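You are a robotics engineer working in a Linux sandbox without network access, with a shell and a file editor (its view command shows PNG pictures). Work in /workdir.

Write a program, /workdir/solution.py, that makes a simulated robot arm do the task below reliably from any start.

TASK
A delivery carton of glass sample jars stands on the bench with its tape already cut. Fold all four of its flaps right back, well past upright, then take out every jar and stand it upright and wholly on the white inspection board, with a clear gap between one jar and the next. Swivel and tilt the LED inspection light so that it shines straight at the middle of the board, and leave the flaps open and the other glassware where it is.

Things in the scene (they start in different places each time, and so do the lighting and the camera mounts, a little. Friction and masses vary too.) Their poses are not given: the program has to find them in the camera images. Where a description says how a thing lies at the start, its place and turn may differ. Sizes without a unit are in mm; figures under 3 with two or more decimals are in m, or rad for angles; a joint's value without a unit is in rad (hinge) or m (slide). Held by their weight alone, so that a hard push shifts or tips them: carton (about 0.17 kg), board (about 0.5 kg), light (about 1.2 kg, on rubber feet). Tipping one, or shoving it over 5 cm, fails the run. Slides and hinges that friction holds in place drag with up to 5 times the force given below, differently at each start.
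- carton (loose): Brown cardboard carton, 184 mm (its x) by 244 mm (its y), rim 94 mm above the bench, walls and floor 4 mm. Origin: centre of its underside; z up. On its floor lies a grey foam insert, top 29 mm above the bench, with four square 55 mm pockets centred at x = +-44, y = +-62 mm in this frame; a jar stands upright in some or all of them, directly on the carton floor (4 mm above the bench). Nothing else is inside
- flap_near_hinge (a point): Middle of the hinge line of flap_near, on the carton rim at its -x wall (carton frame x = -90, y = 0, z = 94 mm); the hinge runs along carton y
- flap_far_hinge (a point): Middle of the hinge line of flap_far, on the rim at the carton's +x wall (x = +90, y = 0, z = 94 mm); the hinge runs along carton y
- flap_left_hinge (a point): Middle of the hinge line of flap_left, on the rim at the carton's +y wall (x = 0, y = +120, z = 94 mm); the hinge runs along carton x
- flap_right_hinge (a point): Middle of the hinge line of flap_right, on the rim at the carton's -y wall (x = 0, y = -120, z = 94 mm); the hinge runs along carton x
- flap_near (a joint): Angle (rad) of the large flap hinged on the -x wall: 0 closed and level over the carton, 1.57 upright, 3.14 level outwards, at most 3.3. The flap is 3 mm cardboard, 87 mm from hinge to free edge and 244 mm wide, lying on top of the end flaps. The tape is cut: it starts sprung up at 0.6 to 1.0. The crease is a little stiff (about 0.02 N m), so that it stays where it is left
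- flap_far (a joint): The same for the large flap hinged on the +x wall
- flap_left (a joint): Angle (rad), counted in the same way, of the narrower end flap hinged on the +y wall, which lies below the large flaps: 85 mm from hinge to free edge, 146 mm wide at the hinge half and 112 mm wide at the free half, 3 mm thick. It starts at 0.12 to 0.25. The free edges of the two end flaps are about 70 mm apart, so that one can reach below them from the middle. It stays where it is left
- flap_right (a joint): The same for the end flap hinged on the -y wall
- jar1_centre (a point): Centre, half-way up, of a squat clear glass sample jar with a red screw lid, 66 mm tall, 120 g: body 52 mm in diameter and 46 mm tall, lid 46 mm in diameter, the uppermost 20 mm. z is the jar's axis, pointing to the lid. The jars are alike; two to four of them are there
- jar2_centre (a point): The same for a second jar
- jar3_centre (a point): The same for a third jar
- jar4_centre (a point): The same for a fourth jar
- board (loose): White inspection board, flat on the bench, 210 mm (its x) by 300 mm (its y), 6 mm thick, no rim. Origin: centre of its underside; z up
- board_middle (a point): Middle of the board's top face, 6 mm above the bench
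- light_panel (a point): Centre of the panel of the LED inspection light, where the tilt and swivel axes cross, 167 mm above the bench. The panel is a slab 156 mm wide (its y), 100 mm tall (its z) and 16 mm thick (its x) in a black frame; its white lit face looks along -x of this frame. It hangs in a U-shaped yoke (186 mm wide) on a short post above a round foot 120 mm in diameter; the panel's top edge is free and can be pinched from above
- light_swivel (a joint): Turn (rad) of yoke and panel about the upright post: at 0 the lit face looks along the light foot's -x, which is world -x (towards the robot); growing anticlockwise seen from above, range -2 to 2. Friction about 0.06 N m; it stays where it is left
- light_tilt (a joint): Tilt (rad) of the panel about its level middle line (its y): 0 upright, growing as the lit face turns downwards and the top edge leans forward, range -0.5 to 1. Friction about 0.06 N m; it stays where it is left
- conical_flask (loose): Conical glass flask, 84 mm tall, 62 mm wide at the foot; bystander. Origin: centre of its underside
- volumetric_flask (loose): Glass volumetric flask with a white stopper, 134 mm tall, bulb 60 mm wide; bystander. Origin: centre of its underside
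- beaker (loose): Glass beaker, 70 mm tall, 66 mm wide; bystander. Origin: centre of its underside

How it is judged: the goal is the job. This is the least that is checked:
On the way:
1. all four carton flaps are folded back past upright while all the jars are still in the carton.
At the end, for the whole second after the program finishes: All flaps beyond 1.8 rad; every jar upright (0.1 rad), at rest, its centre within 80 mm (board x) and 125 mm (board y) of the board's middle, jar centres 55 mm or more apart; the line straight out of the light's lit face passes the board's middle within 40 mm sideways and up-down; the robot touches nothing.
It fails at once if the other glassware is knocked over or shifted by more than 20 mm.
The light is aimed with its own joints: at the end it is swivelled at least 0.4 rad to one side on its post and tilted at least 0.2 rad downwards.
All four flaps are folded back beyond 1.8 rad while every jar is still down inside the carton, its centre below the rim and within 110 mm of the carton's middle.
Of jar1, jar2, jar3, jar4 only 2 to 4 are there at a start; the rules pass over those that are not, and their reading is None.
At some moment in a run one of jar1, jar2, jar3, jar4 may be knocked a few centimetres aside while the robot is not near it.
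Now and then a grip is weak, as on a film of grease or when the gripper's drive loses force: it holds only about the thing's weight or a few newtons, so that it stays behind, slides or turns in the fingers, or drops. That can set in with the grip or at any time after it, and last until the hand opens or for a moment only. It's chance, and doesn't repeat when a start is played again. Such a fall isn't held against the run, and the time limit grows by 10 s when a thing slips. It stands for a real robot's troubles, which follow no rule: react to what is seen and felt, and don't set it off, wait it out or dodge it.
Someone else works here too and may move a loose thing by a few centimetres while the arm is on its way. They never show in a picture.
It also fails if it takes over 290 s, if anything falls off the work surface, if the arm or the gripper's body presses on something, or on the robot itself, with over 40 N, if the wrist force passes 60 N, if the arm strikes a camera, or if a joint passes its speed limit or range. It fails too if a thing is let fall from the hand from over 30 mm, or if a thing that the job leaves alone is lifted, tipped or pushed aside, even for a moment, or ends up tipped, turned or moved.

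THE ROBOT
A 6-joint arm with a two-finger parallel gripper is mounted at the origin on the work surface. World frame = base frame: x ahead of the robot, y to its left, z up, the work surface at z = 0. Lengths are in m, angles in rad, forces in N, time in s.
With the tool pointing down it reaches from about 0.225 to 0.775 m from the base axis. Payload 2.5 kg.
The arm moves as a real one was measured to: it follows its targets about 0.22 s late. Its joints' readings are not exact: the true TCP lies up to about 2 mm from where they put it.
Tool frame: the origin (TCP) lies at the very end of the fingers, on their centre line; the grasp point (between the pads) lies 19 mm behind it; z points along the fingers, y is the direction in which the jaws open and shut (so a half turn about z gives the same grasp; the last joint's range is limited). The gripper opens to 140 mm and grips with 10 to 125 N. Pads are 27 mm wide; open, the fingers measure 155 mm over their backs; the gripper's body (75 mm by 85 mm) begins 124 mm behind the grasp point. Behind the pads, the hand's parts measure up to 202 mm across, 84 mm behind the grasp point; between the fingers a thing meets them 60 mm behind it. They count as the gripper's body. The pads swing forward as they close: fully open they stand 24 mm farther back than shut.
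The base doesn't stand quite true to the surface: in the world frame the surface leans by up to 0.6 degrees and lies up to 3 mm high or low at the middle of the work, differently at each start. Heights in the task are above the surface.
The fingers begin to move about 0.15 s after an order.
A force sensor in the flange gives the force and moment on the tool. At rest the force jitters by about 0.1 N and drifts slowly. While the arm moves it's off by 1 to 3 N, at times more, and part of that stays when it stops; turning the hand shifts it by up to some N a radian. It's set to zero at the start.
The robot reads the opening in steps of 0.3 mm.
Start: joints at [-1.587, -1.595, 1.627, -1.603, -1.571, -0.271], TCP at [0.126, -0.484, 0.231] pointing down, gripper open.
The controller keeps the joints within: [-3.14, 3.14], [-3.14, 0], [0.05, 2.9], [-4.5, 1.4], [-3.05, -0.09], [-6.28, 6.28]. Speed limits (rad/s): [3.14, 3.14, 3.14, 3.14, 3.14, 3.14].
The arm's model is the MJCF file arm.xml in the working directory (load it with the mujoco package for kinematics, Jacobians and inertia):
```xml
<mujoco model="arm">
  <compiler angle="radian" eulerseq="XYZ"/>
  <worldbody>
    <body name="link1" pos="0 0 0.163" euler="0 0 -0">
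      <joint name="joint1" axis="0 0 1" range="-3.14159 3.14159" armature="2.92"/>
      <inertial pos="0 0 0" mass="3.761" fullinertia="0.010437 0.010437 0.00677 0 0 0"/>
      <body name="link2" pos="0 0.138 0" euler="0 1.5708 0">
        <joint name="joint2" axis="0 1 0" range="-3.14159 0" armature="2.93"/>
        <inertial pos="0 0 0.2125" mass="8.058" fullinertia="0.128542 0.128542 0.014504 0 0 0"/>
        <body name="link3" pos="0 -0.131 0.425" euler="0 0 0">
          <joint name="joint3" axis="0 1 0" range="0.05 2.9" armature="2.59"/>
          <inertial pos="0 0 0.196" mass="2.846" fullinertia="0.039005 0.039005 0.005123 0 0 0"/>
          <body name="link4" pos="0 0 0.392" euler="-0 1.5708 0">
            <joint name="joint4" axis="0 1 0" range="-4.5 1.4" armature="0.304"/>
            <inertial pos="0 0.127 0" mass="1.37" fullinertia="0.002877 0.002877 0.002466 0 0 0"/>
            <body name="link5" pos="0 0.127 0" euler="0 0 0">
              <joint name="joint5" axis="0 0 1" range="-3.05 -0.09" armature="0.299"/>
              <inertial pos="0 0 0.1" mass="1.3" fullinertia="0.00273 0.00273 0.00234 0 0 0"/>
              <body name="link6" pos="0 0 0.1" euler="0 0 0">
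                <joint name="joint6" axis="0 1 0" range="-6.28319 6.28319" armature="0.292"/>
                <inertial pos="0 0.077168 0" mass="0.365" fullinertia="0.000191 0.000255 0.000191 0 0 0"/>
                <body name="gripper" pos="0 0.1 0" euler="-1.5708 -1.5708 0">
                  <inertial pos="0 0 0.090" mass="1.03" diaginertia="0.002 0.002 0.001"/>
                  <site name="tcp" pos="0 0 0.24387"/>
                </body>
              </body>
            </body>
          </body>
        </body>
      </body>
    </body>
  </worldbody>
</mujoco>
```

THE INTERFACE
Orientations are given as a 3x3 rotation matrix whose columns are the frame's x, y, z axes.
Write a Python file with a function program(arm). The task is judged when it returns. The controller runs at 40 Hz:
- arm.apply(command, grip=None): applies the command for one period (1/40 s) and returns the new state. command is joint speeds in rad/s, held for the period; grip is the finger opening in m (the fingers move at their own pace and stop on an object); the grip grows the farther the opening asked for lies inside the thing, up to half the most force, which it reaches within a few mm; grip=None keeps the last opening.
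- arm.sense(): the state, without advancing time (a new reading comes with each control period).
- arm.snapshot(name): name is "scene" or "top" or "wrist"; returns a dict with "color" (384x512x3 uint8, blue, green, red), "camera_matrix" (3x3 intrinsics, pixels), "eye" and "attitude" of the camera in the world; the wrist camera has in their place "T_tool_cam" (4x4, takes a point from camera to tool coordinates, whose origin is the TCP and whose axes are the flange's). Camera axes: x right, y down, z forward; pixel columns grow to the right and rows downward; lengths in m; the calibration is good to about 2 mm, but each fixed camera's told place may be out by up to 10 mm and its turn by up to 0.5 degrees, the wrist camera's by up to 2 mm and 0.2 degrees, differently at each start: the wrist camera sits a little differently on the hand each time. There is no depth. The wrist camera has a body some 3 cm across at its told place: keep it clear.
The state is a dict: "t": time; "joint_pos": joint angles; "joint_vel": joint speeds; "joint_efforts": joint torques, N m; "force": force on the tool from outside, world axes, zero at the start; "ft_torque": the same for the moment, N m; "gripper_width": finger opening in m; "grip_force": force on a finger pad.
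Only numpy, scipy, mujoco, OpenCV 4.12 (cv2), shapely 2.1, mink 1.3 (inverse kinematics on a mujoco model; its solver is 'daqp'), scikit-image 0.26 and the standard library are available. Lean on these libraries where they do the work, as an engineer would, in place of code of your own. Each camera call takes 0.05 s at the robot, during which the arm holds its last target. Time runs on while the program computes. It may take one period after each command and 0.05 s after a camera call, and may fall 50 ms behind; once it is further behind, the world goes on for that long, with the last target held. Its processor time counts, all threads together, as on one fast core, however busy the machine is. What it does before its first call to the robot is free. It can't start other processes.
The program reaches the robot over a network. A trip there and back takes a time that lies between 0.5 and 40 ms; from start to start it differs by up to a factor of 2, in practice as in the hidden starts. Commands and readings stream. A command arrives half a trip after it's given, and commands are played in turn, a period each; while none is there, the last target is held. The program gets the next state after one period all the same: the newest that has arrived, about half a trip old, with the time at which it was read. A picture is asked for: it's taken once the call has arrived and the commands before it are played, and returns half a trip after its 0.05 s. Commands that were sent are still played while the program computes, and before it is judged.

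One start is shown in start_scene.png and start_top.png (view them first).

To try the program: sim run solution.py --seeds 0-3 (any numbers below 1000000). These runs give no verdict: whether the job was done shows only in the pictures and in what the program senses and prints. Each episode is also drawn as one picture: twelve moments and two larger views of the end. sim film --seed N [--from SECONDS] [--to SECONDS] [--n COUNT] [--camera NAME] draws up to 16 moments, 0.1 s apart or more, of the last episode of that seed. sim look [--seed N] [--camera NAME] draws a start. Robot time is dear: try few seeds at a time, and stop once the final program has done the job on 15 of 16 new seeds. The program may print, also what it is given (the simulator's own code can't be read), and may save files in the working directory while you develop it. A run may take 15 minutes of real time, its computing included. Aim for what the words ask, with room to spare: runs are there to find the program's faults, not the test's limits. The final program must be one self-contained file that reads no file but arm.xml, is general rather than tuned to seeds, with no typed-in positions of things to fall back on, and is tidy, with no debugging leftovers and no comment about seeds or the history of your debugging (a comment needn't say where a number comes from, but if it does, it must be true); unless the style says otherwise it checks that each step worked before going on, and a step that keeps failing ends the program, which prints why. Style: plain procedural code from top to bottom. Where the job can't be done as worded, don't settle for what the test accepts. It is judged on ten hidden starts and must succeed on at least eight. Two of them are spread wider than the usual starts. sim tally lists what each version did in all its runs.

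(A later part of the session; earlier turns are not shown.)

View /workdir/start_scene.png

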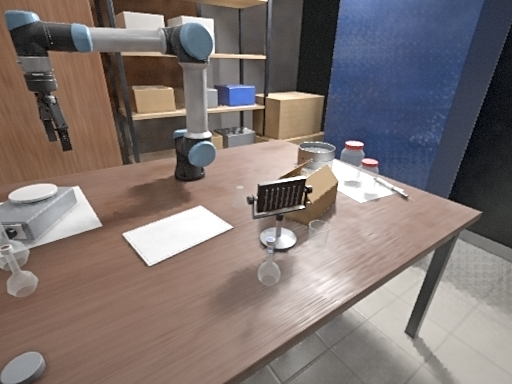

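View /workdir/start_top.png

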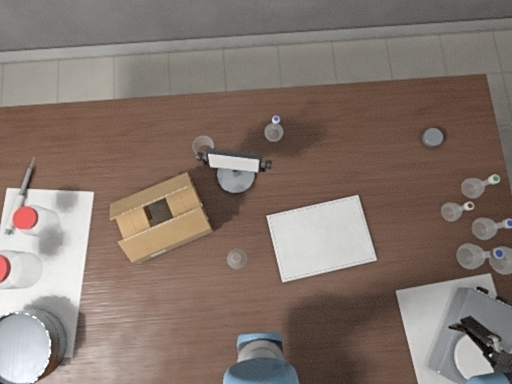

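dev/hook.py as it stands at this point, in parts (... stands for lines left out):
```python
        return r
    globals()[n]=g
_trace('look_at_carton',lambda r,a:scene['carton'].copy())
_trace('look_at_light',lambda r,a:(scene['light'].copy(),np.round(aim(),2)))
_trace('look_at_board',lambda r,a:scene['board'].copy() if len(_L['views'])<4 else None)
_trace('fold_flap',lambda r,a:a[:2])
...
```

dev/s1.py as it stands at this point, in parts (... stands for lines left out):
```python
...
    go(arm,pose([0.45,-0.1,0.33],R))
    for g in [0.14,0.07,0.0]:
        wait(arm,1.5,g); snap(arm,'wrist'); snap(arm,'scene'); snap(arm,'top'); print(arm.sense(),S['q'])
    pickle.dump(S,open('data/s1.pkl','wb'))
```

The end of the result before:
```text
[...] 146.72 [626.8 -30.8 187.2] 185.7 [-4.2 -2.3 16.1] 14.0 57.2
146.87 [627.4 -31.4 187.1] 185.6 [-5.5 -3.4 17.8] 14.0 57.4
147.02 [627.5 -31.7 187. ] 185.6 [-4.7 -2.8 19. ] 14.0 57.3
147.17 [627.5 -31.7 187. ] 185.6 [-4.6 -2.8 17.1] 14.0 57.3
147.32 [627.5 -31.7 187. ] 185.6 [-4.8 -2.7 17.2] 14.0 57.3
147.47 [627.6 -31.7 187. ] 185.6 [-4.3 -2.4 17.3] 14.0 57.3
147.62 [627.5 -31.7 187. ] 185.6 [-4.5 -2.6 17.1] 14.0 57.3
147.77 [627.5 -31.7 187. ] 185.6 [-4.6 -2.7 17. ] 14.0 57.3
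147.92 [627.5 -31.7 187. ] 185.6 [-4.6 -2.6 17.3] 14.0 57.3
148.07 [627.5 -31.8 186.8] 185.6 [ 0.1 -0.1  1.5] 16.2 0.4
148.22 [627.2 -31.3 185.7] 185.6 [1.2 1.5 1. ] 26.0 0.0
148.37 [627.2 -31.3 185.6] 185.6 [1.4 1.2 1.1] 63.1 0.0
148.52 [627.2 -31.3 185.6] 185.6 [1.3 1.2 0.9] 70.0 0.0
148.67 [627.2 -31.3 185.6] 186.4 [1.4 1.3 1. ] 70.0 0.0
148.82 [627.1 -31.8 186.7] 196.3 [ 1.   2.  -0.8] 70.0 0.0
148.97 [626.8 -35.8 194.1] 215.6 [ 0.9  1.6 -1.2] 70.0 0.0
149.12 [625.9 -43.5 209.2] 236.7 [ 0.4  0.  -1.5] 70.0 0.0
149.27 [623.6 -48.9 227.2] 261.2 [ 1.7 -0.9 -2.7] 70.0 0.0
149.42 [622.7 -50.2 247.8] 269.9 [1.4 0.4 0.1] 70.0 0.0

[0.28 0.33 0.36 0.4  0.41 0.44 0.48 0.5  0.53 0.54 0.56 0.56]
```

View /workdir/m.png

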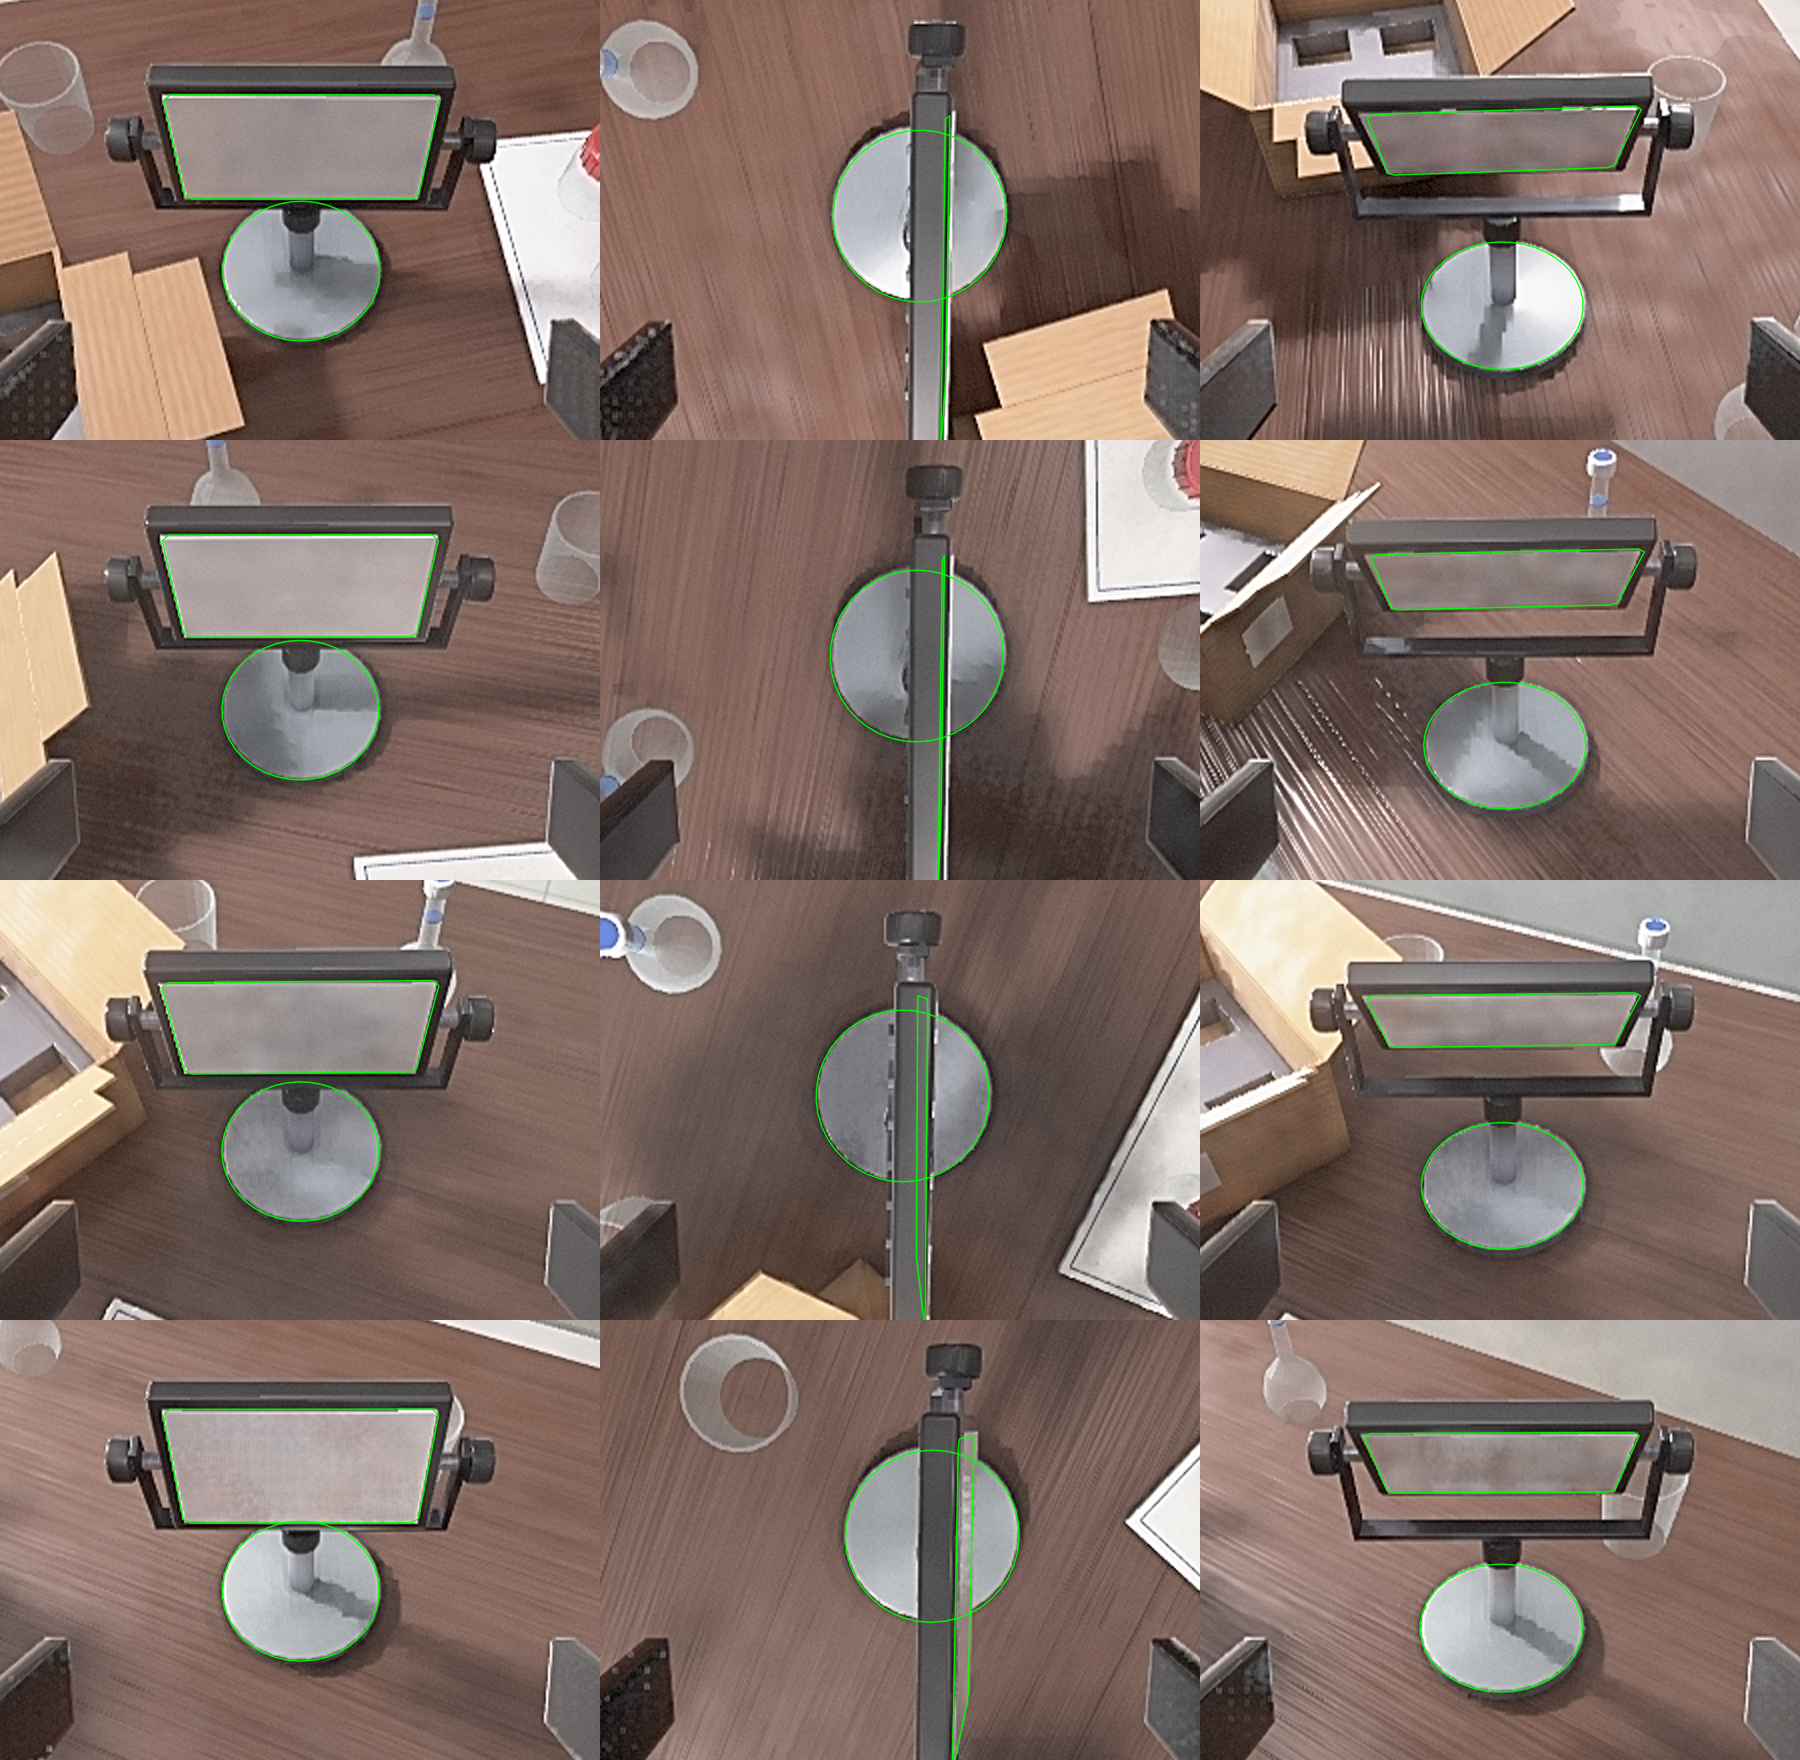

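```bash
cd /workdir; python - <<'EOF'
s=open('solution.py').read()
def rep(a,b):
    global s
    assert s.count(a)==1,(s.count(a),a)
    s=s.replace(a,b)
def between(a,b,new):
    global s
    i=s.index(a);j=s.index(b,i);s=s[:i]+new+s[j:]
rep('''AIM_TOLERANCE = 0.016
LEAST_SWIVEL = 0.45''','''AIM_TOLERANCE, WORST_AIM = 0.016, 0.03
LEAST_SWIVEL = 0.45
MOST_SHIFT = 0.038                # of the light's foot, to gain swivel''')
between('def aim():','# ---------------------------------------------------------------- the flaps','''def aimed_from(foot, least_swivel=LEAST_SWIVEL):
    """The light on a foot at that place, pointed at the middle of the board."""
    x, y, z = foot + [0, 0, PANEL_Z] - scene["board"][:3] - [0, 0, BOARD_TOP]
    swivel = np.arctan2(y, x)
    return np.r_[foot, np.copysign(max(abs(swivel), least_swivel), swivel),
                 np.arctan2(z, np.hypot(x, y))]


def shifted_aside(light, distance):
    """The aimed light, with its foot moved in the direction that calls for more swivel."""
    aimed = aimed_from(light[:3])
    return aimed_from(to_world(frame_of(aimed), [0, np.copysign(distance, aimed[3]), 0]))


def miss(light):
    """Distance by which the line out of the lit face passes the middle of the board."""
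    middle = to_local(panel_frame(light), scene["board"][:3] + [0, 0, BOARD_TOP])
    return np.hypot(middle[1], middle[2]) if middle[0] < 0 else np.inf


def things_round_the_light():
    """Points on the flaps, the glassware and the board's edge."""
    carton = scene["carton"]
    return np.vstack([flap_points(carton, k, [carton[4 + k]]) for k in range(4)]
                     + [circle(0.012, 0.125, 8) + [*xy, 0] for xy in scene["necks"]]
                     + [circle(0.033, 0.01) + [*xy, 0] for xy in scene["glass"]]
                     + [to_world(frame_of(carton), edge_samples(rectangle(0.092, 0.122), 0.01)[0]),
                        to_world(frame_of(scene["board"]), BOARD_EDGE[0])])


def light_goal():
    """How the light should end up.

    If the board lies so nearly straight ahead that a true aim needs too little swivel, the foot is
    set a little to the side.  If even that does not help, the true aim comes first.
    """
    light = scene["light"]
    goal = aimed_from(light[:3])
    for distance in np.arange(0.008, MOST_SHIFT + 0.001, 0.003):
        if miss(goal) < 0.008:
            break
        shifted = shifted_aside(light, distance)
        if (np.linalg.norm(shifted[:2] - scene["light_start"]) > MOST_SHIFT + 0.002
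                or gap(things_round_the_light(), light_solids(shifted)) < 0.007):
            break
        goal = shifted
    return goal if miss(goal) < WORST_AIM else aimed_from(light[:3], 0.0)


def light_is_aimed():
    light, goal = scene["light"], light_goal()
    return (miss(light) < max(AIM_TOLERANCE, miss(goal) + 0.005)
            and abs(light[3]) > min(LEAST_SWIVEL, abs(goal[3])) - 0.03)


def panel_grip(light, side):
    """Hand pose that pinches the panel's top edge."""
    return panel_frame(light) @ pose([0, 0, 0.02], down(side * np.pi / 2))


def first_panel_grip(light, side):
    """A grip within reach, and the light as that grip leaves it.

    At full stretch the hand cannot lean back as far as the panel; closing then rights the panel.
    """
    pads = backed_off(panel_grip(light, side), 0.015)[:3, 3]
    for extra in np.arange(0, 0.5, 0.04):
        held = light + [0, 0, 0, 0, extra]
        grip = backed_off(pose(pads, panel_grip(held, side)[:3, :3]), -0.015)
        if reachable(grip, backed_off(grip, 0.045)):
            return grip, held
    raise RuntimeError("the light's panel is out of reach")


def close_on_panel():
    for _ in range(3):
        wait(0.35, 0.028)
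        ease_fingers(0.028, 0.012, 0.4)
        if not weak(wait(0.4)):
            return True
        print("the grip on the panel is poor: gripping again")
    return False


def turn_light(goal):
    """Pinch the panel, turn it about the light's own axes, and shift the foot if the goal does."""
    light = scene["light"]
    side = 1 if goal[3] < light[3] else -1
    shift = goal[:3] - light[:3]
    grip, _ = first_panel_grip(light, side)
    travel(pose(backed_off(grip, 0.085)[:3, 3], down(light[3] + side * np.pi / 2)), OPEN)
    view = picture()
    _, found_anywhere = fit_edges(view, light_edges, light, [0.06, 0.06, 0, 0, 0])
    light, found = fit_edges(view, light_edges, light, [0.004, 0.004, 0, 0, 0])
    if found < 0.7 * found_anywhere:
        print("the light has moved")
        return

    grip, held = first_panel_grip(light, side)
    way_in = [(backed_off(grip, 0.045), 0.15), (backed_off(grip, 0.035), 0.07), (grip, 0.07)]
    if move(way_in, 0.07, limit=8.0) and close_on_panel():
        turned = np.r_[light[:3], goal[3:]]
        legs = [(panel_grip(between, side), 0.075) for between in np.linspace(held, turned, 12)]
        if move(legs, limit=25.0, alarm=panel_slips) and shift.any():
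            offsets = [[0, 0, 0.005], shift + [0, 0, 0.005], shift + [0, 0, 0.001]]
            move([(pose(offset) @ legs[-1][0], 0.025) for offset in offsets], limit=40.0,
                 alarm=panel_slips)
        R = here()[:3, :3] @ down(side * np.pi / 2).T
        scene["light"] = np.r_[light[:3], Rotation.from_matrix(R).as_euler("ZYX")[:2] * [1, -1]]
        ease_fingers(0.014, 0.022, 0.2)
    wait(0.5, 0.07)
    clear = backed_off(here(), 0.045)
    upright = pose([*clear[:2, 3], SAFE_Z], down(scene["light"][3] + side * np.pi / 2))
    move([(clear, 0.15), (upright, 0.3)], limit=30.0)


def panel_slips(state):
    return weak(state) or not 0.008 < state["gripper_width"] < 0.02


def aim_light():
    look_at_light()
    for _ in range(5):
        if light_is_aimed():
            return
        turn_light(light_goal())
        look_at_light()
    raise RuntimeError("the light will not stay aimed at the board")


''')
rep('''    in_the_way = np.vstack([flap_points(carton, k, [carton[4 + k]]) for k in range(4)]
                           + [circle(0.012, 0.125, 8) + [*xy, 0] for xy in scene["necks"]])
''','''    in_the_way = things_round_the_light()
    aimed = aimed_from(light[:3])
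    # Room for shifting the light is worth having, but gives way to every other clearance.
    shifted = light_solids(shifted_aside(light, MOST_SHIFT)) if abs(aimed[3]) < 0.6 else []
''')
rep('''            options[k, end] = points, swept, min(gap(swept, glass_solids()),
                                                 MARGIN - 0.003 * (end < 2.2))''','''            wanted = MARGIN - 0.003 * (end < 2.2) - 0.001 * (gap(points, shifted) < MARGIN)
            options[k, end] = points, swept, min(gap(swept, glass_solids()), wanted)''')
rep("sweep(park, aim()[0])","sweep(park, aimed[3])")
rep("gap(in_the_way, light_solids(light, sweep(light[3], park))))","gap(in_the_way, head_solids(light, sweep(light[3], park))))")
between('def light_solids','def jar_solids','''def head_solids(light, swivels):
    """The light's yoke, knobs and panel at each of the swivel angles."""
    solids = []
    for swivel in swivels:
        turned = np.r_[light[:3], swivel, light[4]]
        solids += [solid(frame_of(turned), [0, 0, 0.145], [0.009, 0.093, 0.036]),
                   solid(frame_of(turned), [0, 0, PANEL_Z], [0.015, 0.110, 0.015]),
                   solid(panel_frame(turned), [0.002, 0, 0], [0.011, 0.078, 0.05])]
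    return solids


def light_solids(light, swivels=None):
    foot = frame_of(light)
    return [solid(foot, [0, 0, 0.008], [0.06, 0.06, 0.008], True),
            solid(foot, [0, 0, 0.055], [0.017, 0.017, 0.055], True),
            *head_solids(light, [light[3]] if swivels is None else swivels)]


''')
rep('''            turn_light(park, scene["light"][4])''','''            turn_light(np.r_[scene["light"][:3], park, scene["light"][4]])''')
rep('''    look_at_light(measure_height=True)
''','''    look_at_light(measure_height=True)
    scene["light_start"] = scene["light"][:2]
''')
rep('''            print(f"done: {count} jars on the board, light within "
                  f"{1000 * miss(scene['light']):.0f} mm of its middle")
            return''','''            light = scene["light"]
            if abs(light[3]) < LEAST_SWIVEL - 0.04:
                raise RuntimeError("the light is aimed, but with the board so nearly straight "
                                   f"ahead it is swivelled by only {abs(light[3]):.2f} rad")
            print(f"done: {count} jars on the board; the light is aimed within "
                  f"{1000 * miss(light):.0f} mm of its middle")
            return''')
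# ---- travel / reach
between('def travel(','# ---------------------------------------------------------------- cameras','''def overhead_of(T):
    """The pose at the safe height over T, drawn in towards the base if need be; or None."""
    inward = -np.r_[T[:2, 3], 0] / np.linalg.norm(T[:2, 3])
    for distance in np.arange(0, 0.09, 0.02):
        over = pose(distance * inward) @ at_height(T, max(T[2, 3], SAFE_Z))
        if reachable(over):
            return over
    return None


def travel(goal, grip):
    """Go to a pose by way of the safe height, setting the fingers once they are clear."""
    start, end = overhead_of(here()), overhead_of(goal)
    if end is None:
        raise RuntimeError(f"no way for the arm to {goal[:3, 3].round(3)}")
    if start is None:
        start = at_height(here(), max(here()[2, 3], SAFE_Z))
    if here()[2, 3] < SAFE_Z - 0.03:
        move([(start, FAST)], limit=30.0)
    between = [forward(q) for q in np.linspace(robot["q"], posture(end), 9)]
    legs = [(at_height(T, max(T[2, 3], SAFE_Z)), FAST) for T in between] + [(goal, 0.3)]
    if not move(legs, grip, limit=25.0):
        raise RuntimeError("the arm met something on its way")


''')
rep('''        descent = [at_height(hover, z) for z in np.linspace(hover[2, 3], SAFE_Z, 4)]
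        if gap(hand_points(descent, opening), solids) > 0.003 and reachable(T, descent[-1]):
            return T, tag, room''','''        over = overhead_of(hover) if reachable(T, hover, at_height(T, CARRY_Z + 0.03)) else None
        if over is not None and gap(hand_points(np.linspace(hover, over, 4), opening), solids) > 0.003:
            return T, tag, room''')
rep('''        routes.append((cost + 0.3 * abs(offset), route))''','''        too_far = (np.linalg.norm(route, axis=1) - 0.72).clip(0).sum()
        routes.append((cost + 10 * too_far + 0.3 * abs(offset), route))''')
rep("old[3], (0.1, 0.3, -0.1))","old[3], (0.1, 0.3, 0.5, -0.1))")
rep("(0.15, 0.3, -0.05))","(0.15, 0.3, 0.45, -0.05))")
rep('''        view = look(old[:3] + [0, 0, 0.14], 0.43, old[3], (lean, lean - 0.1, lean - 0.2))''','''        view = look(old[:3] + [0, 0, 0.14], 0.43, old[3], (lean, lean - 0.1, lean - 0.2))''')
rep('''    for lean in leans:
        T = look_pose(np.asarray(target), distance, yaw, lean)
        if reachable(T, at_height(T, max(T[2, 3], SAFE_Z))):
            travel(T, OPEN)
            return picture()
''','''    for turn in (0.0, 0.25, -0.25):
        for lean in leans:
            T = look_pose(np.asarray(target), distance, yaw + turn, lean)
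            if reachable(T, at_height(T, max(T[2, 3], SAFE_Z))):
                travel(T, OPEN)
                return picture()
''')
rep('''    move([(at_height(landing, height - beyond), 0.016)], limit=4.0, alarm=no_touch_to_feel)
''','''    # A touch that comes early is felt a second time, in case it was the sensor's noise.
    for _ in range(2):
        move([(at_height(landing, height - beyond), 0.016)], limit=4.0, alarm=no_touch_to_feel)
        if here()[2, 3] < height + 0.012 or not robot["pushed"]:
            break
''')
rep("[:10]:\n        best = roomiest(landings_at","[:16]:\n        best = roomiest(landings_at")
open('solution.py','w').write(s)
h=open('dev/hook.py').read()
h=h.replace("np.round(aim(),2)","aimed_from(scene['light'][:3],0)[3:]")
open('dev/hook.py','w').write(h)
EOF
cat > dev/kin.py <<'EOF'
# kinematic dry run with perfect perception over widened layouts
import sys;sys.path.insert(0,'.')
import pickle,time,traceback,solution as s
from solution import *
from multiprocessing import Pool
np.set_printoptions(precision=3,suppress=True,linewidth=200)
S=pickle.load(open('data/s1.pkl','rb'));top=S['snaps'][0]
D=mujoco.MjData(MODEL)
def seg(a,b): return np.linspace(a,b,10)
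def run(i):
    rng=np.random.default_rng(i);log=dict(t=0,self=1,light=1,arm=1,q6=0,w=OPEN,ignore=False,worst=None)
    class Arm:
        def sense(_): return dict(t=log['t'],joint_pos=robot['q'],force=np.zeros(3),gripper_width=log['w'],grip_force=60)
        def apply(_,v,g=None):
            log['t']+=DT
            if g is not None: log['w']=.048 if .029<g<.048 else .014 if .011<g<.014 else g
            if int(log['t']*40)%5==0 and abs(v).max()>0:
                D.qpos[:]=robot['q'];mujoco.mj_kinematics(MODEL,D);X=D.xpos;R=D.xmat.reshape(-1,3,3);T=here()
                H=hand_points([T],log['w']);W=np.array([X[5],X[6],X[7]]);up=np.r_[seg(X[2],X[3]+R[2][:,1]*.131),seg([0,0,0],[0,0,.163])];fore=seg(X[3],X[4])
                d=lambda a,b:np.linalg.norm(a[:,None]-b,axis=2).min()
                log['self']=min(log['self'],d(H,up)-.06,d(W,up)-.11,d(H,fore)-.045)
                ls=light_solids(scene['light'])
                g=gap(H,ls)
                if not log['ignore'] and g<log['light']: log['light']=g;log['worst']=[f.name for f in traceback.extract_stack()[-7:-3]]
                log['arm']=min(log['arm'],min(gap(p[None]+np.array([[0,0,-.06],[.05,0,-.03],[-.05,0,-.03],[0,.05,-.03],[0,-.05,-.03]]),ls) for p in np.r_[W,X[4:5]]));log['q6']=max(log['q6'],abs(robot['q'][5]))
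            return _.sense()
    robot.update(arm=Arm(),q=np.array([-1.587,-1.595,1.627,-1.603,-1.571,-0.271]),mount=S['snaps'][2]['T_tool_cam'])
    s.picture=lambda n='wrist':dict(image=cv2.imread(f'data/looks/{i%130}.png'),K=top['camera_matrix'],camera=pose(top['eye'],top['attitude'])) if n=='top' else None
    survey();scene['light'][3:]=rng.uniform([-.45,-.3],[.45,.1])
    if i>=130:
        k=rng.uniform(.9,1.1)
        for n in('light','board','carton'):scene[n][0]+=(k-1)*.5
        for n in('glass','necks'):scene[n]=[p+[(k-1)*.5,0] for p in scene[n]]
        scene['board'][:2]+=rng.uniform(-.02,.02,2)
    scene['light_start']=scene['light'][:2]
    s.fit_edges=lambda v,e,g,sp:(g.copy(),1.);s.carton_misfit=lambda v:(lambda c:0.);s.fit_carton=lambda m,g,f:(g.copy(),0.)
    s.print=lambda *a:None;s.standing_jars=lambda v:[];s.red_part=lambda v,j:shapely.box(0,0,1,1);s.red_blobs=(lambda rb:lambda v,*a:[shapely.box(0,0,1,1)] if v is None else rb(v,*a))(red_blobs);s.back_project=lambda v,p,z:np.zeros(3)
    def tl(g):
        log['ignore']=True;turn_light(g);scene['light']=g.copy();log['ignore']=False
    s.turn_light=tl;s.look_at_carton=lambda *a,**k:look_at_carton()
    err=''
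    try:
        look_at_board();look_at_light();open_carton()
        wait_=[pose(p) for p in to_world(frame_of(scene['carton']),POCKETS)];placed=[]
        def sd(l,b,o): set_down(l,0,o);placed.append(pose(l[:3,3]-[0,0,JAR_GRIP_Z]))
        s.set_down=sd
        while wait_:
            j=wait_.pop();assert transfer(j,wait_+placed);look_at_board();look_at_carton()
        aim_light();look_at_carton();look_at_board()
        sp=min(apart(a,b) for a in placed for b in placed if a is not b)
        if sp<.07: err+=f' spacing {sp:.3f}'
        l=scene['light']
        if miss(l)>.009 or abs(l[3])<.44 or np.linalg.norm(l[:2]-scene['light_start'])>0: err+=f' miss {miss(l):.3f} sw {l[3]:.2f} shift {np.linalg.norm(l[:2]-scene["light_start"]):.3f}'
    except Exception as e: err=repr(e)+str([f.name for f in traceback.extract_tb(e.__traceback__)])+str((scene['carton'][:4],scene['board'],scene['light']))
    if err or log['self']<.03 or log['light']<.012 or log['arm']<.03 or log['q6']>5.5: print(i,f"t={log['t']:.0f} self={log['self']:.3f} light={log['light']:.3f} arm={log['arm']:.3f} q6={log['q6']:.1f}",log['worst'] if log['light']<.012 else '',scene['carton'][4:],err,flush=True)
    return log['t'],log['self']
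if __name__=='__main__':
    r=np.array(Pool(4,maxtasksperchild=1).map(run,eval(sys.argv[1]),1));print(r.min(0),r.max(0))
EOF
time OMP_NUM_THREADS=1 OPENBLAS_NUM_THREADS=1 python dev/kin.py "range(260)"
```

```text
3 t=117 self=-0.002 light=0.043 arm=0.107 q6=2.4  [2.5 2.5 2.5 2.5] 
1 t=117 self=-0.010 light=0.031 arm=0.097 q6=2.4  [2.5 2.5 2.5 2.5] 
5 t=116 self=0.026 light=0.046 arm=1.000 q6=2.4  [2.5 2.5 2.5 2.5] 
7 t=112 self=0.025 light=0.048 arm=1.000 q6=2.7  [2.5  3.21 2.5  2.5 ] 
4 t=112 self=0.029 light=0.057 arm=1.000 q6=2.4  [2.5 2.5 2.5 2.5] 
6 t=120 self=0.019 light=0.022 arm=0.055 q6=2.4  [2.5  2.5  2.5  3.21] 
8 t=113 self=0.019 light=0.044 arm=1.000 q6=2.5  [2.5 2.5 2.5 2.5] 
9 t=115 self=-0.010 light=0.017 arm=0.073 q6=2.8  [2.5 2.5 2.5 2.5] 
11 t=108 self=0.028 light=0.047 arm=0.089 q6=2.4  [2.5 2.5 2.5 2.5] 
10 t=117 self=0.018 light=0.023 arm=0.063 q6=2.2  [2.5  3.21 2.5  3.21] 
13 t=109 self=0.025 light=0.050 arm=0.092 q6=2.2  [2.5 2.5 2.3 2.5] 
15 t=116 self=0.019 light=0.045 arm=1.000 q6=2.5  [2.5 2.5 2.5 2.5] 
16 t=107 self=0.026 light=0.018 arm=1.000 q6=2.7  [2.5  3.21 2.5  2.5 ] 
17 t=113 self=0.021 light=0.030 arm=0.078 q6=2.1  [2.5  2.5  2.5  3.21] 
19 t=115 self=-0.004 light=0.042 arm=1.000 q6=2.1  [2.5 2.5 2.5 2.5] 
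18 t=112 self=0.025 light=0.033 arm=0.087 q6=2.4  [2.5  2.5  3.21 2.5 ] 
20 t=110 self=0.029 light=0.020 arm=0.075 q6=2.4  [2.5  2.5  3.21 2.5 ] 
27 t=11 self=0.056 light=1.000 arm=1.000 q6=1.3  [0.8  0.8  0.12 0.12] RuntimeError('the arm cannot reach [0.75  0.064 0.231]')['run', 'open_carton', 'tl', 'turn_light', 'move', 'trajectory'](array([ 0.556, -0.132,  0.   , -0.01 ]), array([ 0.456,  0.32 ,  0.   , -0.29 ]), array([ 0.74      ,  0.06      ,  0.        ,  0.37796626, -0.17449538]))
25 t=109 self=0.022 light=0.055 arm=0.098 q6=2.0  [2.5  2.5  2.5  3.21] 
24 t=115 self=0.026 light=0.050 arm=1.000 q6=2.7  [2.5 2.5 2.5 2.5] 
26 t=106 self=0.030 light=0.059 arm=0.098 q6=2.2  [2.5 2.5 2.5 2.5] 
30 t=110 self=0.027 light=0.050 arm=1.000 q6=2.3  [2.5 2.5 2.5 2.5] 
35 t=114 self=0.002 light=0.036 arm=1.000 q6=2.7  [2.5 2.5 2.5 2.5] 
34 t=113 self=0.021 light=0.061 arm=0.151 q6=2.4  [2.5  3.21 2.5  2.5 ] 
36 t=118 self=0.026 light=0.027 arm=0.078 q6=2.6  [2.5 2.5 2.5 2.5] 
37 t=115 self=0.021 light=0.012 arm=0.085 q6=2.9  [2.5 2.5 2.5 2.5] 
39 t=111 self=0.029 light=0.071 arm=0.141 q6=2.2  [2.5 2.5 2.5 2.5]  miss 0.005 sw -0.45 shift 0.008
38 t=116 self=0.020 light=0.034 arm=1.000 q6=2.4  [2.5 2.5 2.5 2.5] 
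40 t=113 self=0.026 light=0.046 arm=1.000 q6=2.7  [2.5  3.21 2.5  2.5 ] 
41 t=114 self=0.021 light=0.043 arm=1.000 q6=2.5  [2.5 2.5 2.5 2.5] 
42 t=110 self=0.021 light=0.063 arm=0.112 q6=2.0  [2.5 2.5 2.5 2.5] 
43 t=117 self=0.028 light=0.014 arm=0.074 q6=2.6  [2.5 2.5 2.5 2.5] 
44 t=116 self=0.018 light=0.017 arm=0.073 q6=2.6  [2.5 2.5 2.5 2.5] 
45 t=115 self=0.026 light=0.014 arm=0.089 q6=2.5  [2.5 2.5 2.5 2.5] 
46 t=106 self=0.020 light=0.061 arm=0.109 q6=2.0  [2.5 2.5 2.5 2.5] 
48 t=116 self=0.030 light=0.085 arm=0.127 q6=2.4  [2.5  3.21 2.5  2.5 ]  miss 0.000 sw 0.28 shift 0.000
49 t=125 self=0.021 light=0.046 arm=0.114 q6=2.4  [2.5  3.21 2.5  3.21] 
50 t=121 self=0.018 light=0.069 arm=0.124 q6=2.1  [2.5  3.21 2.5  2.5 ] 
51 t=110 self=0.024 light=0.024 arm=0.086 q6=2.7  [2.5 2.5 2.5 2.5] 
52 t=117 self=0.013 light=0.047 arm=1.000 q6=2.2  [2.5 2.5 2.5 2.5] 
53 t=116 self=0.011 light=0.042 arm=1.000 q6=2.7  [2.5 2.5 2.5 2.5] 
55 t=111 self=0.018 light=0.017 arm=0.073 q6=2.2  [2.5 2.5 2.5 2.5] 
56 t=126 self=0.028 light=0.036 arm=0.100 q6=2.5  [2.5  3.21 2.5  3.21] 
58 t=116 self=0.014 light=0.040 arm=1.000 q6=2.5  [2.5 2.5 2.5 2.5] 
59 t=111 self=0.025 light=0.033 arm=0.100 q6=2.4  [2.5 2.5 2.5 2.5] 
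61 t=113 self=0.015 light=0.043 arm=1.000 q6=2.6  [2.5 2.5 2.5 2.5] 
62 t=110 self=0.026 light=0.035 arm=0.093 q6=2.4  [2.5 2.5 2.3 2.5] 
65 t=114 self=0.016 light=0.044 arm=1.000 q6=2.6  [2.5 2.5 2.5 2.5] 
66 t=116 self=0.006 light=0.023 arm=1.000 q6=2.4  [2.5 2.5 2.5 2.5] 
64 t=112 self=0.027 light=0.063 arm=0.132 q6=2.7  [2.5  3.21 2.5  2.5 ] 
67 t=115 self=0.011 light=0.058 arm=0.110 q6=2.4  [2.5  2.5  3.21 2.5 ] 
68 t=110 self=0.018 light=0.057 arm=0.092 q6=2.1  [2.5 2.5 2.5 2.5] 
69 t=111 self=0.018 light=0.087 arm=1.000 q6=2.0  [2.5 2.5 2.5 2.5]  miss 0.006 sw 0.45 shift 0.029
71 t=111 self=0.022 light=0.046 arm=0.103 q6=2.4  [2.5  2.3  2.5  3.21] 
72 t=108 self=0.024 light=0.027 arm=0.068 q6=2.3  [2.5 2.5 2.5 2.5] 
70 t=113 self=0.018 light=0.042 arm=1.000 q6=2.3  [2.5 2.5 2.5 2.5] 
74 t=116 self=-0.010 light=0.040 arm=0.159 q6=2.4  [2.5 2.5 2.5 2.5] 
75 t=115 self=0.024 light=0.047 arm=1.000 q6=2.3  [2.5 2.5 2.5 2.3] 
77 t=118 self=0.013 light=0.043 arm=1.000 q6=2.6  [2.5 2.5 2.5 2.5] 
79 t=113 self=0.019 light=0.044 arm=1.000 q6=2.6  [2.5 2.5 2.5 2.5] 
81 t=111 self=0.025 light=0.052 arm=1.000 q6=2.5  [2.5 2.5 2.5 2.5] 
83 t=116 self=0.023 light=0.045 arm=1.000 q6=2.4  [2.5 2.5 2.5 2.5] 
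82 t=113 self=0.022 light=0.026 arm=0.087 q6=2.6  [2.5  3.21 2.5  2.5 ] 
84 t=122 self=0.020 light=0.027 arm=0.082 q6=2.2  [2.5  2.5  2.5  3.21] 
85 t=125 self=0.008 light=0.029 arm=0.087 q6=2.7  [2.5  2.5  3.21 2.5 ] 
86 t=113 self=0.018 light=0.019 arm=0.075 q6=2.4  [2.5  2.5  2.5  3.21] 
88 t=119 self=-0.010 light=0.023 arm=0.057 q6=2.4  [2.5 2.5 2.5 2.5] 
89 t=108 self=0.028 light=0.083 arm=0.115 q6=2.4  [2.5 2.5 2.5 2.5] 
90 t=113 self=0.025 light=0.063 arm=1.000 q6=2.1  [2.5 2.5 2.5 2.5] 
93 t=114 self=0.009 light=0.013 arm=0.079 q6=2.6  [2.5  2.5  3.21 2.5 ] 
94 t=114 self=0.011 light=0.042 arm=0.108 q6=2.4  [2.5 2.5 2.5 2.5] 
96 t=115 self=0.028 light=0.036 arm=0.110 q6=2.5  [2.5 2.5 2.5 2.5] 
97 t=112 self=0.022 light=0.022 arm=0.081 q6=2.3  [2.5 2.5 2.5 2.5] 
98 t=121 self=0.006 light=0.036 arm=1.000 q6=2.8  [2.5 2.5 2.5 2.5] 
99 t=106 self=0.026 light=0.084 arm=0.112 q6=2.6  [2.5 2.5 2.5 2.5] 
100 t=115 self=0.025 light=0.036 arm=0.097 q6=2.3  [2.5  2.5  2.5  3.21] 
101 t=113 self=0.027 light=0.067 arm=1.000 q6=2.4  [2.5 2.5 2.5 2.5] 
102 t=117 self=0.026 light=0.044 arm=1.000 q6=2.6  [2.5 2.5 2.5 2.5] 
104 t=111 self=0.019 light=0.060 arm=1.000 q6=2.1  [2.5 2.5 2.5 2.5] 
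103 t=111 self=0.029 light=0.050 arm=1.000 q6=2.7  [2.5 2.5 2.5 2.5] 
106 t=110 self=0.024 light=0.064 arm=1.000 q6=2.5  [2.5 2.5 2.5 2.5] 
105 t=111 self=0.022 light=0.036 arm=1.000 q6=2.2  [2.5 2.5 2.5 2.5] 
108 t=110 self=0.027 light=0.085 arm=1.000 q6=2.4  [2.5 2.5 2.5 2.5] 
109 t=107 self=0.046 light=0.076 arm=1.000 q6=2.8  [2.5  3.21 2.5  2.5 ]  miss 0.025 sw -0.45 shift 0.000
111 t=118 self=0.022 light=0.045 arm=0.100 q6=2.4  [2.5  2.5  2.5  3.21] 
113 t=121 self=0.018 light=0.068 arm=0.124 q6=2.1  [2.5  3.21 2.5  3.21] 
114 t=118 self=-0.008 light=0.036 arm=1.000 q6=2.8  [2.5 2.5 2.5 2.5] 
116 t=111 self=0.026 light=0.039 arm=0.087 q6=2.3  [2.5 2.5 2.5 2.5] 
115 t=119 self=-0.004 light=0.043 arm=0.110 q6=2.6  [2.5  2.5  3.21 2.5 ] 
117 t=112 self=0.030 light=0.034 arm=0.094 q6=2.5  [2.5 2.5 2.5 2.5] 
118 t=112 self=0.026 light=0.028 arm=0.154 q6=2.4  [2.5 2.5 2.5 2.5] 
119 t=109 self=0.029 light=0.067 arm=1.000 q6=2.4  [2.5 2.5 2.5 2.5] 
120 t=122 self=0.019 light=0.032 arm=0.093 q6=2.4  [2.5 2.5 2.5 2.5] 
121 t=114 self=0.022 light=0.043 arm=0.114 q6=2.3  [2.5 2.5 2.5 2.5] 
122 t=114 self=0.019 light=0.040 arm=0.126 q6=2.3  [2.5 2.5 2.5 2.5] 
124 t=118 self=0.001 light=0.017 arm=0.072 q6=2.5  [2.5 2.5 2.5 2.5] 
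123 t=112 self=0.023 light=0.062 arm=1.000 q6=2.7  [2.5  3.21 2.5  2.5 ] 
127 t=108 self=0.021 light=0.085 arm=0.152 q6=2.2  [2.5  3.21 2.5  2.5 ] 
128 t=114 self=0.005 light=0.016 arm=0.081 q6=2.5  [2.5 2.5 2.3 2.5] 
129 t=118 self=-0.006 light=0.039 arm=1.000 q6=2.6  [2.5 2.5 2.5 2.5] 
131 t=117 self=-0.009 light=0.014 arm=0.104 q6=2.4  [2.5 2.5 2.5 2.5] 
133 t=118 self=-0.004 light=0.013 arm=0.077 q6=2.4  [2.5 2.5 2.5 2.5] 
134 t=112 self=0.029 light=0.058 arm=1.000 q6=2.4  [2.5 2.3 2.5 2.5] 
135 t=116 self=0.025 light=0.042 arm=1.000 q6=2.3  [2.5 2.5 2.5 2.5] 
136 t=119 self=0.018 light=0.014 arm=0.047 q6=2.5  [2.5  2.5  2.5  3.21] 
137 t=112 self=0.025 light=0.045 arm=1.000 q6=2.7  [2.5  3.21 2.5  2.5 ] 
138 t=113 self=0.019 light=0.030 arm=1.000 q6=2.5  [2.5 2.5 2.5 2.5] 
141 t=109 self=0.029 light=0.081 arm=0.139 q6=2.4  [2.5 2.5 2.5 2.5] 
139 t=113 self=-0.010 light=0.034 arm=1.000 q6=2.9  [2.5 2.5 2.5 2.5] 
142 t=112 self=0.026 light=0.053 arm=0.154 q6=2.7  [2.5 2.5 2.5 2.5] 
140 t=116 self=0.018 light=0.025 arm=0.063 q6=2.0  [2.5  3.21 2.5  3.21] 
143 t=108 self=0.026 light=0.059 arm=0.098 q6=2.2  [2.5 2.5 2.3 2.5] 
145 t=115 self=0.019 light=0.030 arm=1.000 q6=2.5  [2.5 2.5 2.5 2.5] 
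146 t=108 self=0.026 light=0.035 arm=1.000 q6=2.8  [2.5  3.21 2.5  2.5 ] 
148 t=113 self=0.025 light=0.016 arm=0.078 q6=2.4  [2.5  2.5  3.21 2.5 ] 
147 t=121 self=0.022 light=0.032 arm=0.080 q6=2.2  [2.5  2.5  2.5  3.21] 
149 t=115 self=-0.008 light=0.041 arm=1.000 q6=2.1  [2.5 2.5 2.5 2.5] 
150 t=121 self=0.029 light=0.032 arm=0.078 q6=2.4  [2.5  2.5  3.21 2.5 ] 
154 t=115 self=0.028 light=0.051 arm=1.000 q6=2.7  [2.5 2.5 2.5 2.5] 
155 t=109 self=0.022 light=0.043 arm=0.086 q6=2.0  [2.5  2.5  2.5  3.21] 
156 t=107 self=0.027 light=0.048 arm=1.000 q6=2.3  [2.5 2.5 2.5 2.5] 
160 t=109 self=0.027 light=0.070 arm=0.112 q6=2.4  [2.5 2.5 2.5 2.5] 
162 t=106 self=0.050 light=0.076 arm=0.125 q6=2.6  [2.5 2.5 2.5 2.5]  miss 0.005 sw -0.45 shift 0.011
164 t=112 self=0.021 light=0.071 arm=0.151 q6=2.4  [2.5  3.21 2.5  2.5 ] 
166 t=120 self=0.026 light=0.020 arm=0.051 q6=2.6  [2.5 2.5 2.5 2.5] 
165 t=116 self=-0.002 light=0.041 arm=1.000 q6=2.6  [2.5 2.5 2.5 2.5] 
167 t=114 self=0.025 light=0.041 arm=1.000 q6=2.9  [2.5 2.5 2.5 2.5] 
168 t=118 self=0.020 light=0.036 arm=1.000 q6=2.4  [2.5 2.5 2.5 2.5] 
169 t=111 self=0.029 light=0.067 arm=0.122 q6=2.2  [2.5 2.5 2.5 2.5]  miss 0.006 sw -0.45 shift 0.014
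170 t=115 self=0.025 light=0.021 arm=0.092 q6=2.6  [2.5  3.21 2.5  2.5 ] 
171 t=114 self=0.021 light=0.039 arm=1.000 q6=2.4  [2.5 2.5 2.5 2.5] 
172 t=110 self=0.021 light=0.066 arm=0.143 q6=2.0  [2.5 2.5 2.5 2.5] 
173 t=118 self=0.026 light=0.019 arm=0.072 q6=2.7  [2.5 2.5 2.5 2.5] 
174 t=116 self=0.018 light=0.028 arm=1.000 q6=2.4  [2.5 2.5 2.5 2.5] 
176 t=94 self=0.022 light=0.043 arm=0.091 q6=2.0  [2.5 2.5 2.5 2.5] RuntimeError('the arm cannot reach [ 0.791 -0.085  0.271]')['run', 'aim_light', 'tl', 'turn_light', 'travel', 'move', 'trajectory'](array([0.62716218, 0.236     , 0.        , 0.2       ]), array([ 0.61392469, -0.15512511,  0.        ,  0.2       ]), array([ 0.78316218, -0.088     ,  0.        ,  0.36791691, -0.24076751]))
175 t=115 self=0.026 light=0.036 arm=0.104 q6=2.5  [2.5 2.5 2.5 2.5] 
178 t=118 self=0.030 light=0.082 arm=0.133 q6=2.4  [2.5  3.21 2.5  2.5 ]  miss 0.000 sw 0.32 shift 0.000
180 t=113 self=0.018 light=0.072 arm=0.123 q6=2.1  [2.5  3.21 2.5  2.5 ] 
179 t=126 self=0.020 light=0.048 arm=0.116 q6=2.3  [2.5  2.5  2.5  3.21] 
181 t=110 self=0.026 light=0.023 arm=0.094 q6=2.7  [2.5 2.5 2.5 2.5] 
182 t=117 self=0.015 light=0.046 arm=1.000 q6=2.2  [2.5 2.5 2.5 2.5] 
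185 t=110 self=0.020 light=0.027 arm=0.091 q6=2.2  [2.5 2.5 2.5 2.5] 
183 t=117 self=0.018 light=0.042 arm=1.000 q6=2.7  [2.5 2.5 2.5 2.5] 
186 t=123 self=0.028 light=0.025 arm=0.082 q6=2.4  [2.5  3.21 2.5  3.21] 
188 t=116 self=0.015 light=0.043 arm=1.000 q6=2.4  [2.5 2.5 2.5 2.5] 
189 t=111 self=0.023 light=0.027 arm=0.089 q6=2.4  [2.5 2.5 2.5 2.5] 
191 t=114 self=0.011 light=0.043 arm=1.000 q6=2.7  [2.5 2.5 2.5 2.5] 
190 t=97 self=0.055 light=0.166 arm=1.000 q6=2.6  [2.5 2.5 2.5 2.5] RuntimeError('the arm cannot reach [ 0.797 -0.044  0.271]')['run', 'aim_light', 'tl', 'turn_light', 'travel', 'move', 'trajectory'](array([ 0.56103619, -0.32      ,  0.        , -0.01      ]), array([0.49918909, 0.17154924, 0.        , 0.34      ]), array([ 0.78903619, -0.044     ,  0.        ,  0.0284797 , -0.26674753]))
192 t=111 self=0.025 light=0.050 arm=0.112 q6=2.4  [2.5 2.5 2.3 2.5] 
195 t=114 self=0.021 light=0.046 arm=1.000 q6=2.6  [2.5 2.5 2.5 2.5] 
196 t=116 self=0.003 light=0.016 arm=0.072 q6=2.3  [2.5 2.5 2.5 2.5] 
194 t=110 self=0.028 light=0.063 arm=0.125 q6=2.7  [2.5  3.21 2.5  2.5 ] 
200 t=112 self=0.019 light=0.043 arm=1.000 q6=2.4  [2.5 2.5 2.5 2.5] 
198 t=108 self=0.018 light=0.056 arm=0.102 q6=2.2  [2.5 2.5 2.5 2.5] 
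197 t=117 self=0.012 light=0.060 arm=0.141 q6=2.3  [2.5  2.5  3.21 2.5 ] 
199 t=112 self=0.018 light=0.084 arm=1.000 q6=2.1  [2.5 2.5 2.5 2.5]  miss 0.005 sw 0.45 shift 0.038
202 t=107 self=0.024 light=0.033 arm=0.079 q6=2.2  [2.5 2.5 2.5 2.5] 
201 t=120 self=0.022 light=0.019 arm=0.077 q6=2.4  [2.5  2.3  2.5  3.21] 
204 t=115 self=-0.010 light=0.020 arm=0.146 q6=2.3  [2.5 2.5 2.5 2.5] 
205 t=115 self=0.023 light=0.044 arm=1.000 q6=2.3  [2.5 2.5 2.5 2.3] 
208 t=115 self=0.029 light=0.060 arm=1.000 q6=2.9  [2.5  3.21 2.5  2.5 ] 
207 t=119 self=0.015 light=0.043 arm=1.000 q6=2.5  [2.5 2.5 2.5 2.5] 
209 t=111 self=0.025 light=0.047 arm=1.000 q6=2.6  [2.5 2.5 2.5 2.5] 
211 t=111 self=0.025 light=0.050 arm=0.108 q6=2.5  [2.5 2.5 2.5 2.5] 
213 t=113 self=0.023 light=0.041 arm=1.000 q6=2.4  [2.5 2.5 2.5 2.5] 
212 t=113 self=0.019 light=0.024 arm=0.091 q6=2.6  [2.5  3.21 2.5  2.5 ] 
214 t=113 self=0.021 light=0.060 arm=0.122 q6=2.2  [2.5  3.21 2.5  3.21] 
215 t=117 self=0.008 light=0.044 arm=0.119 q6=2.7  [2.5  2.5  3.21 2.5 ] 
216 t=111 self=0.018 light=0.019 arm=0.084 q6=2.4  [2.5  2.5  2.5  3.21] 
218 t=121 self=-0.010 light=0.023 arm=0.058 q6=2.4  [2.5 2.5 2.5 2.5] 
219 t=109 self=0.027 light=0.080 arm=0.123 q6=2.3  [2.5 2.5 2.5 2.5] 
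220 t=114 self=0.027 light=0.055 arm=1.000 q6=2.1  [2.5 2.5 2.5 2.5] 
223 t=114 self=0.013 light=0.023 arm=0.087 q6=2.6  [2.5  2.5  3.21 2.5 ] 
224 t=114 self=0.017 light=0.041 arm=1.000 q6=2.4  [2.5 2.5 2.5 2.5] 
228 t=121 self=0.008 light=0.037 arm=1.000 q6=2.8  [2.5 2.5 2.5 2.5] 
227 t=110 self=0.021 light=0.013 arm=0.056 q6=2.3  [2.5 2.5 2.5 2.5] 
226 t=116 self=0.027 light=0.029 arm=0.099 q6=2.4  [2.5 2.5 2.5 2.5] 
229 t=107 self=0.025 light=0.060 arm=1.000 q6=2.7  [2.5 2.5 2.5 2.5] 
230 t=116 self=0.024 light=0.053 arm=0.137 q6=2.3  [2.5  2.5  2.5  3.21] 
232 t=117 self=0.025 light=0.040 arm=1.000 q6=2.6  [2.5 2.5 2.5 2.5] 
231 t=112 self=0.028 light=0.062 arm=1.000 q6=2.5  [2.5 2.5 2.5 2.5] 
233 t=111 self=0.028 light=0.052 arm=1.000 q6=2.7  [2.5 2.5 2.5 2.5] 
234 t=111 self=0.018 light=0.061 arm=1.000 q6=2.2  [2.5 2.5 2.5 2.5] 
235 t=111 self=0.020 light=0.036 arm=1.000 q6=2.2  [2.5 2.5 2.5 2.5] 
236 t=109 self=0.025 light=0.063 arm=0.098 q6=2.4  [2.5 2.5 2.5 2.5] 
238 t=110 self=0.026 light=0.085 arm=1.000 q6=2.3  [2.5 2.5 2.5 2.5] 
239 t=108 self=0.048 light=0.085 arm=1.000 q6=2.7  [2.5 2.5 2.5 2.5]  miss 0.012 sw -0.45 shift 0.000
241 t=118 self=0.021 light=0.044 arm=0.096 q6=2.4  [2.5  2.5  2.5  3.21] 
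244 t=117 self=-0.006 light=0.035 arm=1.000 q6=2.8  [2.5 2.5 2.5 2.5] 
243 t=122 self=0.018 light=0.066 arm=0.118 q6=2.1  [2.5  3.21 2.5  3.21] 
245 t=117 self=-0.004 light=0.042 arm=0.091 q6=2.6  [2.5  2.5  3.21 2.5 ] 
246 t=110 self=0.026 light=0.035 arm=0.081 q6=2.3  [2.5 2.5 2.5 2.5] 
248 t=111 self=0.025 light=0.033 arm=0.131 q6=2.4  [2.5 2.5 2.5 2.5] 
249 t=109 self=0.028 light=0.076 arm=1.000 q6=2.4  [2.5 2.5 2.5 2.5] 
250 t=112 self=0.020 light=0.050 arm=0.125 q6=2.4  [2.5  3.21 2.5  2.5 ] 
251 t=114 self=0.021 light=0.046 arm=0.111 q6=2.4  [2.5 2.5 2.5 2.5] 
252 t=114 self=0.018 light=0.041 arm=0.109 q6=2.2  [2.5 2.5 2.5 2.5] 
253 t=110 self=0.017 light=0.052 arm=1.000 q6=2.8  [2.5  3.21 2.5  2.5 ] 
254 t=118 self=-0.006 light=0.014 arm=0.076 q6=2.4  [2.5 2.5 2.5 2.5] 
257 t=115 self=0.021 light=0.056 arm=0.114 q6=2.2  [2.5  3.21 2.5  2.5 ] 
259 t=119 self=-0.007 light=0.041 arm=1.000 q6=2.6  [2.5 2.5 2.5 2.5] 
258 t=113 self=0.015 light=0.041 arm=0.107 q6=2.5  [2.5 2.5 2.3 2.5] 
[10.85 -0.01] [125.975   0.056]

real	4m3.201s
user	15m49.002s
sys	0m8.784s
```

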